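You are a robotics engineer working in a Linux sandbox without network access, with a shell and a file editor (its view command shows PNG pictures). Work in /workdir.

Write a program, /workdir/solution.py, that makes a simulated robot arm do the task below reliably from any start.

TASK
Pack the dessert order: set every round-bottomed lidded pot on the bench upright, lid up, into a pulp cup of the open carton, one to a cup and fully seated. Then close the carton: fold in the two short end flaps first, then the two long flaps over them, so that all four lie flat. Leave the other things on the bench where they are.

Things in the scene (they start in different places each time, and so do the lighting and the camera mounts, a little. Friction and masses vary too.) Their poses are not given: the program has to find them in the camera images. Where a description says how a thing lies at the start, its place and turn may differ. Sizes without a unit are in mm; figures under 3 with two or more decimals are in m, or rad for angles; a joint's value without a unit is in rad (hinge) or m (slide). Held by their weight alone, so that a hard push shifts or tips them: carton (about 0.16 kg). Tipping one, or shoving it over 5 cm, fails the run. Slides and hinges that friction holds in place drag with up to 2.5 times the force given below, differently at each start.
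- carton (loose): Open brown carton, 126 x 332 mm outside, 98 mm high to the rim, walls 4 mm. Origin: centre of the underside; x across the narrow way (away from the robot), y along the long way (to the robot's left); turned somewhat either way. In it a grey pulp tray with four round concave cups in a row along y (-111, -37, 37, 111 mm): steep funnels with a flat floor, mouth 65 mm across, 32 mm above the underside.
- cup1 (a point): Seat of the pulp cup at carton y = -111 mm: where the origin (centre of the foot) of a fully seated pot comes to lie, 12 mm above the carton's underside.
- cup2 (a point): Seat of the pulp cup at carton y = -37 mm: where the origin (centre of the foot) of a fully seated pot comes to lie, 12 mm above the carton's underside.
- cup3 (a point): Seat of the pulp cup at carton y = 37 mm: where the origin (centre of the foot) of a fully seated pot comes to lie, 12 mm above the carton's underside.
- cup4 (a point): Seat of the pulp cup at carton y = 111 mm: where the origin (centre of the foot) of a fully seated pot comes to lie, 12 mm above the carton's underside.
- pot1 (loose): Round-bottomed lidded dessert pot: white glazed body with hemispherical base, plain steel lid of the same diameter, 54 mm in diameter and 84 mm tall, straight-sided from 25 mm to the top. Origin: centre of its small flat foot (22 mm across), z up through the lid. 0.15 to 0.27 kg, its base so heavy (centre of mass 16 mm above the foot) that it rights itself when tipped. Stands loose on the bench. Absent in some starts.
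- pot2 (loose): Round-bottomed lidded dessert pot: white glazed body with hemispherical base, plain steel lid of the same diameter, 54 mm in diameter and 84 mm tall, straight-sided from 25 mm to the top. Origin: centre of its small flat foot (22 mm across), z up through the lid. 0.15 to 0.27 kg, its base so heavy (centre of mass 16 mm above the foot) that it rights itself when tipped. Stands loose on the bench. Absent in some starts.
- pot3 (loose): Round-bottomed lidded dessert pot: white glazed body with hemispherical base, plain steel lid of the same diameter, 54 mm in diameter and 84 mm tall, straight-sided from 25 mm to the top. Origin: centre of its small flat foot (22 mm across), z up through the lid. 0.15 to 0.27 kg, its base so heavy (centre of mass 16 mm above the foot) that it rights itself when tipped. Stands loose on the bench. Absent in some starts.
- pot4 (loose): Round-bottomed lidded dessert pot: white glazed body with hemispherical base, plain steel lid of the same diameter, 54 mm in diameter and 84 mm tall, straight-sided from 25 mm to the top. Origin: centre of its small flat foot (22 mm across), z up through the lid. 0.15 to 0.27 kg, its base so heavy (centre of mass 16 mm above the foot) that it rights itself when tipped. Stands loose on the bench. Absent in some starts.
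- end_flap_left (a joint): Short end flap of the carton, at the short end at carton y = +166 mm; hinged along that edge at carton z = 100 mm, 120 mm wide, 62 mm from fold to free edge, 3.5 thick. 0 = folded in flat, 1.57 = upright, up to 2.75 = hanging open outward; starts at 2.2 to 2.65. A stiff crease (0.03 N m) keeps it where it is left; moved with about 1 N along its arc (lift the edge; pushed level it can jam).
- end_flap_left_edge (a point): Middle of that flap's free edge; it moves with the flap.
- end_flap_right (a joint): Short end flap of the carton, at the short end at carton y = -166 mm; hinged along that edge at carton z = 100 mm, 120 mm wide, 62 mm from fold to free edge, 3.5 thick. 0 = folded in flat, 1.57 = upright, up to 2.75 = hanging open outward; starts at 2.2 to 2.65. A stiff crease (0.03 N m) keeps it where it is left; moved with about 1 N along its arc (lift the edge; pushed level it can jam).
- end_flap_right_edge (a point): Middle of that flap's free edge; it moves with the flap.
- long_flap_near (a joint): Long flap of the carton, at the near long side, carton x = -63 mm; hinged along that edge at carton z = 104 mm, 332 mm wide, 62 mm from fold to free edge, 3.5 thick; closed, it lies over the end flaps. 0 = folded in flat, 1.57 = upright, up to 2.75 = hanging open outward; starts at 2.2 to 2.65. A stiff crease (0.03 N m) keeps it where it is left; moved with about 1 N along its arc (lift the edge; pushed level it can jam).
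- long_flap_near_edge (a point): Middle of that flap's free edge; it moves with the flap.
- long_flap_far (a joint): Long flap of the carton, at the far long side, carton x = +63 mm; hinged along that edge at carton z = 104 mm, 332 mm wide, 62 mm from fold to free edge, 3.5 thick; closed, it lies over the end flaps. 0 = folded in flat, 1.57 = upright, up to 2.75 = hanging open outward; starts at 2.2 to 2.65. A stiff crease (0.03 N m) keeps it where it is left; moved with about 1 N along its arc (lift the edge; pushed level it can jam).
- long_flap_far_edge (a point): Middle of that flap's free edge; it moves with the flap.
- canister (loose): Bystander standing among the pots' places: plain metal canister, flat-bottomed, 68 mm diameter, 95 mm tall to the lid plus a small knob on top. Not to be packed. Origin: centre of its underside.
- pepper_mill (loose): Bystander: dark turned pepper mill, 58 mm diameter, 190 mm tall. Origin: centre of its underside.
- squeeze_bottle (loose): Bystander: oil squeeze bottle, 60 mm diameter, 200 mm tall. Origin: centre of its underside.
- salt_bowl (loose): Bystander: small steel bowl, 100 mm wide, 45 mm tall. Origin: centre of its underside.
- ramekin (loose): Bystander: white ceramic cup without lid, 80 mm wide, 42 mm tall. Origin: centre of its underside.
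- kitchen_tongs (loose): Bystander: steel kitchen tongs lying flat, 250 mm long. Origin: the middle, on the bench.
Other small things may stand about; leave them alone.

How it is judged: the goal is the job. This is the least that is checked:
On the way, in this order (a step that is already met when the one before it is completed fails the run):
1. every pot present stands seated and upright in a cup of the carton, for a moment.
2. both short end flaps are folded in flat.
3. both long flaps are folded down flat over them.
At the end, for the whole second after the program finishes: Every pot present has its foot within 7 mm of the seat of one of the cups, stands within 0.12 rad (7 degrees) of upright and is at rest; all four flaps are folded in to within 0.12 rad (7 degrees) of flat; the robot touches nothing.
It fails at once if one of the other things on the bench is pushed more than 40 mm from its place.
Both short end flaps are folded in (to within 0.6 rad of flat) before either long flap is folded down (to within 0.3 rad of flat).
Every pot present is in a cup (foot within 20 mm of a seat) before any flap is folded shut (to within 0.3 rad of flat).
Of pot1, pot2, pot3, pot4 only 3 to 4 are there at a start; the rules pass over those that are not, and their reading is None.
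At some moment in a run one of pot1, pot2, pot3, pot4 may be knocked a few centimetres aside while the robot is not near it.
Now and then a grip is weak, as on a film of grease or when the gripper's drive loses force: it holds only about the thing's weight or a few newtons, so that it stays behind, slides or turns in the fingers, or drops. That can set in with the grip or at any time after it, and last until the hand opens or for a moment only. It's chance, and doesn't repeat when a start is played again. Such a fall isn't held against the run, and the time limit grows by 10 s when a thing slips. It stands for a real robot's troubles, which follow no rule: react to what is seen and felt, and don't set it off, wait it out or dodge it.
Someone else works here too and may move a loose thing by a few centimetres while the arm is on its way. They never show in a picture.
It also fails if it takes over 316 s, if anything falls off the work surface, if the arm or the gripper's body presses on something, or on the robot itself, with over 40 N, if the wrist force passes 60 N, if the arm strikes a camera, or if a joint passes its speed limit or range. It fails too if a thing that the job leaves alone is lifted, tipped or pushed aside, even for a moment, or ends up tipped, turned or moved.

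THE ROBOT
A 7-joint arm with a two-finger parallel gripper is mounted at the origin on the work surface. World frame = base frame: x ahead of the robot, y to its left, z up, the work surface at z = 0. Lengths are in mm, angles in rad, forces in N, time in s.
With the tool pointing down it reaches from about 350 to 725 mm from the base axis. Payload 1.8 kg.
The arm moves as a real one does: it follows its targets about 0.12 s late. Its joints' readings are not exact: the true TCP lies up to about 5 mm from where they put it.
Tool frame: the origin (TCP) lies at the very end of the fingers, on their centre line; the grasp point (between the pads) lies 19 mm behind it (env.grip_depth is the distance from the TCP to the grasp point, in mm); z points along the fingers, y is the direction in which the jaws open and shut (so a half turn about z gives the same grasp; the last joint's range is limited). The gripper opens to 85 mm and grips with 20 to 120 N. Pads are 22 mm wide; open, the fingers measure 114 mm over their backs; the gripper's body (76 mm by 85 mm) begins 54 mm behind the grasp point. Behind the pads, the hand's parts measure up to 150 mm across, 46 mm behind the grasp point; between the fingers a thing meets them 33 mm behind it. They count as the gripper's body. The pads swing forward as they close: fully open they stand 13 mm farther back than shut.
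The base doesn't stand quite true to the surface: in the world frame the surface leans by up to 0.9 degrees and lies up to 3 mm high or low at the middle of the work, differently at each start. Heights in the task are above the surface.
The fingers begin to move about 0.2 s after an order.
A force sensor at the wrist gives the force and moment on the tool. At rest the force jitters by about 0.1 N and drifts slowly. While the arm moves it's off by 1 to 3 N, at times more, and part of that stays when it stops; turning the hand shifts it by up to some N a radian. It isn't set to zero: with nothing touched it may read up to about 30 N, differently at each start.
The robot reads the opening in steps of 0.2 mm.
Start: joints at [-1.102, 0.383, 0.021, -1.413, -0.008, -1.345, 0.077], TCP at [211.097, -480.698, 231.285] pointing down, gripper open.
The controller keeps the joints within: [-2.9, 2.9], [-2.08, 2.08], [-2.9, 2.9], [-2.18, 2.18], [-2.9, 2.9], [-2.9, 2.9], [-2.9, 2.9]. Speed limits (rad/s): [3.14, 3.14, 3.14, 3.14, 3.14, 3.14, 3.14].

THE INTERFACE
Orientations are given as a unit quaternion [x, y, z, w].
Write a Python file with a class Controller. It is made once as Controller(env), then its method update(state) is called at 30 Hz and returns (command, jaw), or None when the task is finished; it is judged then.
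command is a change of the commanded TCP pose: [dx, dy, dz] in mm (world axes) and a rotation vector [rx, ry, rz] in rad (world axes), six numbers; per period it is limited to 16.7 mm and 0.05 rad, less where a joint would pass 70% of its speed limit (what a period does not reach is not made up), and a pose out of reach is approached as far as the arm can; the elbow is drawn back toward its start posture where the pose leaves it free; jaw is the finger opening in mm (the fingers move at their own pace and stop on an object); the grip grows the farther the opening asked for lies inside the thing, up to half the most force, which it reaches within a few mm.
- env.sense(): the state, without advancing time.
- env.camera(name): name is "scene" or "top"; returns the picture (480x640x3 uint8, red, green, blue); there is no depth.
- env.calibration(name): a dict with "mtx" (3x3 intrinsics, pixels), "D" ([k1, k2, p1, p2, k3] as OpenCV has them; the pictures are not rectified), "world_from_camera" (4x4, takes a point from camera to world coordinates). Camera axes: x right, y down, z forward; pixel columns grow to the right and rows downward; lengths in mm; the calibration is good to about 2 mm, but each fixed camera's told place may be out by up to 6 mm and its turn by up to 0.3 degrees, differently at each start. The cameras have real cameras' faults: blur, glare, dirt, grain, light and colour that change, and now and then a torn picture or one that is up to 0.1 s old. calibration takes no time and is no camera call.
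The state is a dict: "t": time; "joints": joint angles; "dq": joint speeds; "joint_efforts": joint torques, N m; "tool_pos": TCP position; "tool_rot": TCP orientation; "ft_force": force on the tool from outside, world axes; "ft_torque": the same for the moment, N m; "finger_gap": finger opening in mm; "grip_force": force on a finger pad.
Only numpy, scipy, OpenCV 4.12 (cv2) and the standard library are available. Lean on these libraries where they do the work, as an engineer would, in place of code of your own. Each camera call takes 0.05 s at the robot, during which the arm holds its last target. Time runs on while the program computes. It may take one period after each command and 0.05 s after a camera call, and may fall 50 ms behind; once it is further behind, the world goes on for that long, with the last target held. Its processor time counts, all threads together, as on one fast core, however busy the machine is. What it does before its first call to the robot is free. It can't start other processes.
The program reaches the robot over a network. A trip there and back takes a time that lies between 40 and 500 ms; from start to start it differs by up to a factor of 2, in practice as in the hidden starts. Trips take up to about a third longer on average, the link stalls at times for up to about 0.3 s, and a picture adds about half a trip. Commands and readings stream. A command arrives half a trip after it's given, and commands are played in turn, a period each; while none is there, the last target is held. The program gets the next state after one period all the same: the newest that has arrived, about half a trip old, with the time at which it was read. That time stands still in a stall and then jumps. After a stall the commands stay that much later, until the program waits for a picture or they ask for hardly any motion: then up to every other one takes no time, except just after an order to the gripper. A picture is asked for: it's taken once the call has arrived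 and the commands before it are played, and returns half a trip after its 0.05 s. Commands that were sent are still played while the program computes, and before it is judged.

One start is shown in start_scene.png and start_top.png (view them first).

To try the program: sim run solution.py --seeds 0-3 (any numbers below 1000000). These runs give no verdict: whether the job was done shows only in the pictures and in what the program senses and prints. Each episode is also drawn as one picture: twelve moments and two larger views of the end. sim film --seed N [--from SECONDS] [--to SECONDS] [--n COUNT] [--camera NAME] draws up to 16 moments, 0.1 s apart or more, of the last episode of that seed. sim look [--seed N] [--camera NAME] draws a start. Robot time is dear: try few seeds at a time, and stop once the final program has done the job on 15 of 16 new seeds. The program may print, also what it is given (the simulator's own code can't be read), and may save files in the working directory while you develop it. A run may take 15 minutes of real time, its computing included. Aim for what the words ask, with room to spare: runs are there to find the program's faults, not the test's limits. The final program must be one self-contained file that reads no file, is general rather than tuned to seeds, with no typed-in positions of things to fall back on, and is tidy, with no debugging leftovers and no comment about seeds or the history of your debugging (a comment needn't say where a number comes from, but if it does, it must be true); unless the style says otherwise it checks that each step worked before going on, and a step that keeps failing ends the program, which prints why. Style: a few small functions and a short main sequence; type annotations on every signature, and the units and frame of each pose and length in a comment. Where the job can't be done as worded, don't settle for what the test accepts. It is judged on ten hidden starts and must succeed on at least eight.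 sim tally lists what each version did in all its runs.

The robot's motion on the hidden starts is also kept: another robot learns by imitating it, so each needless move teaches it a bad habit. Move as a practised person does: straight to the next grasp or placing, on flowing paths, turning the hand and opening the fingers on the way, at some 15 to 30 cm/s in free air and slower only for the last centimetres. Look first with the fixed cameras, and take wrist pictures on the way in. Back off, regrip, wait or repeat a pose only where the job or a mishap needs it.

View /workdir/start_scene.png

View /workdir/start_top.png

```bash
cd /workdir; ls -la; sim --help; sim run --help; sim look --help; sim film --help; nproc; python3 -c "import numpy,scipy,cv2;print(numpy.__version__,scipy.__version__,cv2.__version__)"
```

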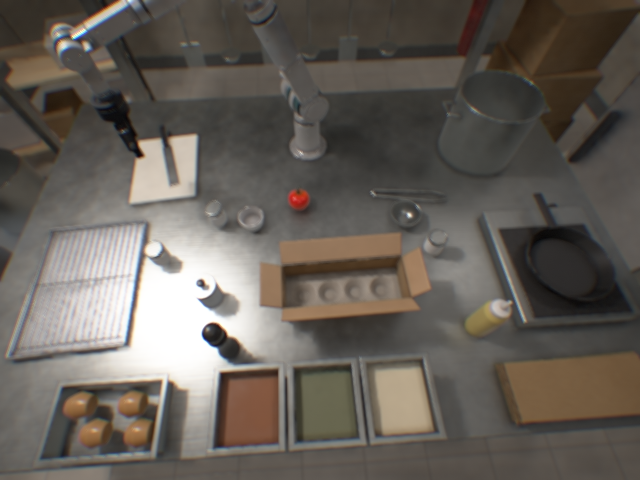

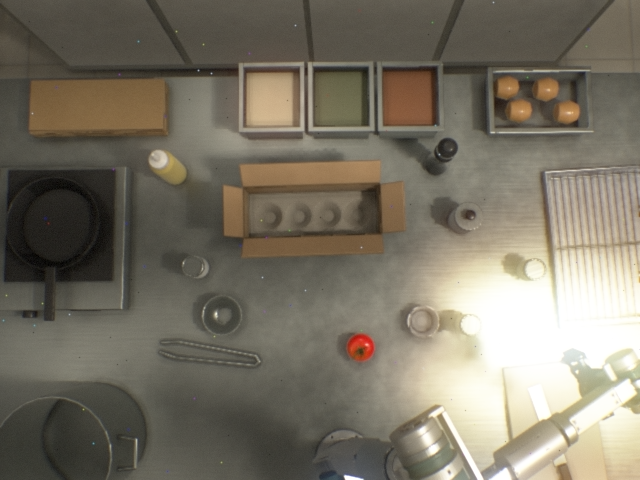

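```text
total 680
drwxr-xr-x  3 agent agent   4096 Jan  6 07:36 .
drwxr-xr-x 23 root  root    4096 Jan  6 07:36 ..
drwxr-xr-x  2 agent agent   4096 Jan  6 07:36 pics
-rw-r--r--  1 agent agent 306447 Jan  1  1970 start_scene.png
-rw-r--r--  1 agent agent 373229 Jan  1  1970 start_top.png
usage: sim [-h] {run,look,film,tally} ...

positional arguments:
  {run,look,film,tally}

options:
  -h, --help            show this help message and exit
usage: sim run [-h] [--seeds SEEDS] [--film] program

positional arguments:
  program

options:
  -h, --help     show this help message and exit
  --seeds SEEDS
  --film
usage: sim look [-h] [--seed SEED] [--camera CAMERA]

options:
  -h, --help       show this help message and exit
  --seed SEED
  --camera CAMERA
usage: sim film [-h] [--seed SEED] [--from START] [--to STOP] [--n N]
                [--camera CAMERA]

options:
  -h, --help       show this help message and exit
  --seed SEED
  --from START
  --to STOP
  --n N
  --camera CAMERA
4
2.3.5 1.16.1 4.12.0
```

```bash
cd /workdir; for s in 0 1 2 3; do sim look --seed $s; done; ls pics; sim tally
cat > probe.py <<'E'
import numpy as np, cv2, time, pickle
class Controller:
    def __init__(s, env):
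        s.env=env; s.n=0
        print([a for a in dir(env) if not a.startswith('__')], env.grip_depth)
        for c in ('scene','top'): print(env.calibration(c))
        print(env.sense())
        d={}
        for c in ('scene','top'):
            d[c]=[]
            for i in range(3):
                d[c].append(env.camera(c)); print(env.sense()['t'])
            d['cal_'+c]=env.calibration(c)
        import os
        os.makedirs('data',exist_ok=True)
        pickle.dump(d,open('data/d%03d.pkl'%len(os.listdir('data')),'wb'))
    def update(s,st):
        return None
E
time sim run probe.py --seeds 0
```

```text
picture: /workdir/pics/look_1.png
picture: /workdir/pics/look_2.png
picture: /workdir/pics/look_3.png
picture: /workdir/pics/look_4.png
look_1.png
look_2.png
look_3.png
look_4.png
no runs yet
seed 0: ran (2.21 s)
  peaks (forces smoothed over 0.04 s; joint_speed as a share of its limit): {'wrist_N': 0.19, 'joint_speed': 0.01}
  printed:
    ['MotionError', 'calibration', 'camera', 'grip_depth', 'sense'] 18.700000000000003
    {'mtx': array([[330.26666667,   0.        , 319.5       ],
           [  0.        , 330.26666667, 239.5       ],
           [  0.        ,   0.        ,   1.        ]]), 'D': array([-0.0033,  0.0014,  0.    ,  0.    ,  0.    ]), 'world_from_camera': array([[ 6.69523459e-02,  8.73407624e-01, -4.82365530e-01,
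             9.36586465e+02],
           [ 9.97667301e-01, -5.21504382e-02,  4.40487028e-02,
            -2.69624444e+01],
           [ 1.33168991e-02, -4.84189481e-01, -8.74861822e-01,
             9.18632891e+02],
           [ 0.00000000e+00,  0.00000000e+00,  0.00000000e+00,
             1.00000000e+00]])}
    {'mtx': array([[608.8,   0. , 334.7],
           [  0. , 608.8, 249.9],
           [  0. ,   0. ,   1. ]]), 'D': array([-0.0148,  0.    ,  0.    ,  0.    ,  0.    ]), 'world_from_camera': array([[-7.35115833e-03, -9.96355122e-01,  8.49848843e-02,
             3.82635186e+02],
           [-9.99948471e-01,  7.91940808e-03,  6.35128558e-03,
            -9.84634628e+00],
           [-7.00116590e-03, -8.49338158e-02, -9.96361998e-01,
             1.53869640e+03],
           [ 0.00000000e+00,  0.00000000e+00,  0.00000000e+00,
             1.00000000e+00]])}
    {'t': 0.0, 'joints': array([-1.09886089,  0.38332055,  0.02581004, -1.41369182,  0.00441085,
           -1.34766047,  0.07292835]), 'dq': array([-0.0028777 , -0.00093945, -0.00291958,  0.00031565, -0.0193121 ,
            0.00387957,  0.00036523]), 'joint_efforts': array([ -0.31138505, -22.10590401,  -0.86017536,  10.7658394 ,
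            -0.38838966,  -0.06776987,   0.04869076]), 'tool_pos': array([ 217.53780588, -476.69649802,  230.59016026]), 'tool_rot': array([ 0.83959148, -0.5431715 ,  0.00204962, -0.0068314 ]), 'ft_force': array([  3.21236681,   6.13955731, -10.28155025]), 'ft_torque': array([ 0.19146227, -0.00796786,  0.05361833]), 'grip_force': 0.0, 'finger_gap': 85.44}
    0.1167
    0.25
    0.425
    0.575
    0.7083
    0.8833
1 run

real	0m8.423s
user	0m0.029s
sys	0m0.013s
```

View /workdir/pics/look_1.png

View /workdir/pics/look_2.png

```bash
cd /workdir; ls -la pics data; sim tally; file pics/*
```

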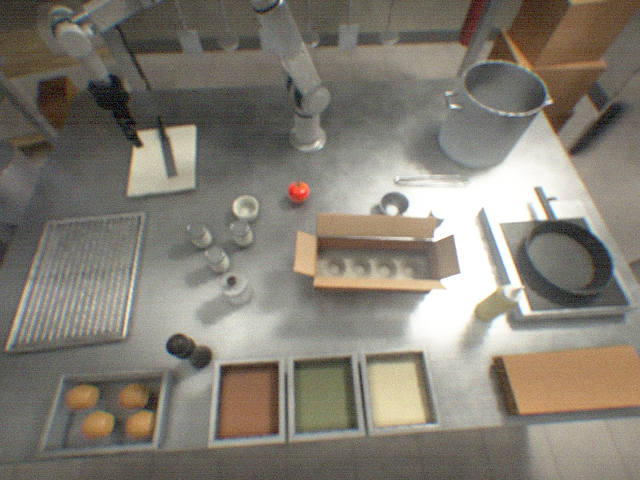

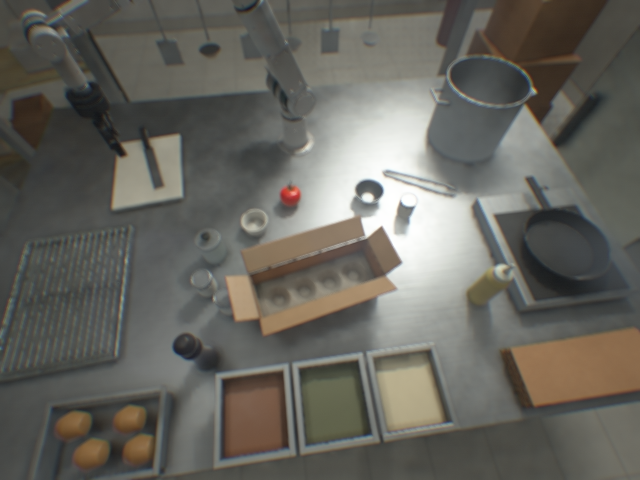

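```text
data:
total 5412
drwxr-xr-x 2 agent agent    4096 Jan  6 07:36 .
drwxr-xr-x 4 agent agent    4096 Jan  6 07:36 ..
-rw-r--r-- 1 agent agent 5530802 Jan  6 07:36 d000.pkl

pics:
total 1484
drwxr-xr-x 2 agent agent   4096 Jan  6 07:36 .
drwxr-xr-x 4 agent agent   4096 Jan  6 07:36 ..
-rw-r--r-- 1 agent agent 594948 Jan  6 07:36 look_1.png
-rw-r--r-- 1 agent agent 316270 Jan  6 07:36 look_2.png
-rw-r--r-- 1 agent agent 286678 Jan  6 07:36 look_3.png
-rw-r--r-- 1 agent agent 303627 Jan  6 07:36 look_4.png
version 1, probe.py: 1 runs, on seeds 0; peak wrist force 0 N, highest fall 0 mm, largest shift of a thing to be left alone 0 mm
The program as it stands hasn't run.
bash: file: command not found
```

```bash
cd /workdir; cat > probe.py <<'E'
import numpy as np, cv2, time, pickle, os
class Controller:
    def __init__(s, env):
        d={'scene':[],'top':[]}
        for i in range(3):
            for c in ('scene','top'):
                d[c].append(env.camera(c)); d['cal_'+c]=env.calibration(c)
        print(env.sense()['t'], len(os.listdir('data')))
        pickle.dump(d,open('data/x%d.pkl'%int(abs(d['cal_top']['world_from_camera'][0,3])*1000),'wb'))
        print('x%d'%int(abs(d['cal_top']['world_from_camera'][0,3])*1000))
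    def update(s,st):
        return None
E
rm data/*; time sim run probe.py --seeds 0-19 > probe.log; grep -E "^seed|^    " probe.log | paste - - -
```

```text
seed 0: ran (2.21 s)	    0.8833 0	    x382635
seed 1: ran (2.35 s)	    1.0167 2	    x384086
seed 2: ran (2.22 s)	    0.8917 3	    x372035
seed 3: ran (2.06 s)	    0.7333 1	    x365939
seed 4: ran (2.38 s)	    1.0333 4	    x379559
seed 5: ran (2.51 s)	    1.1667 6	    x375112
seed 6: ran (2.15 s)	    0.825 5	    x418443
seed 7: ran (2.38 s)	    1.025 7	    x350696
seed 8: ran (2.13 s)	    0.8 8	    x404790
seed 9: ran (2.23 s)	    0.9 9	    x390850
seed 10: ran (2.23 s)	    0.9 10	    x417533
seed 11: ran (2.23 s)	    0.8833 11	    x362562
seed 12: ran (2.13 s)	    0.8 12	    x369037
seed 13: ran (2.24 s)	    0.9083 13	    x412655
seed 14: ran (2.37 s)	    1.025 14	    x385124
seed 15: ran (2.18 s)	    0.85 15	    x367958
seed 16: ran (2.3 s)	    0.9667 16	    x379221
seed 17: ran (2.35 s)	    1.0083 17	    x397601
seed 18: ran (2.05 s)	    0.7167 18	    x365912
seed 19: ran (2.41 s)	    1.0667 19	    x385058

real	1m0.252s
user	0m0.034s
sys	0m0.000s
```

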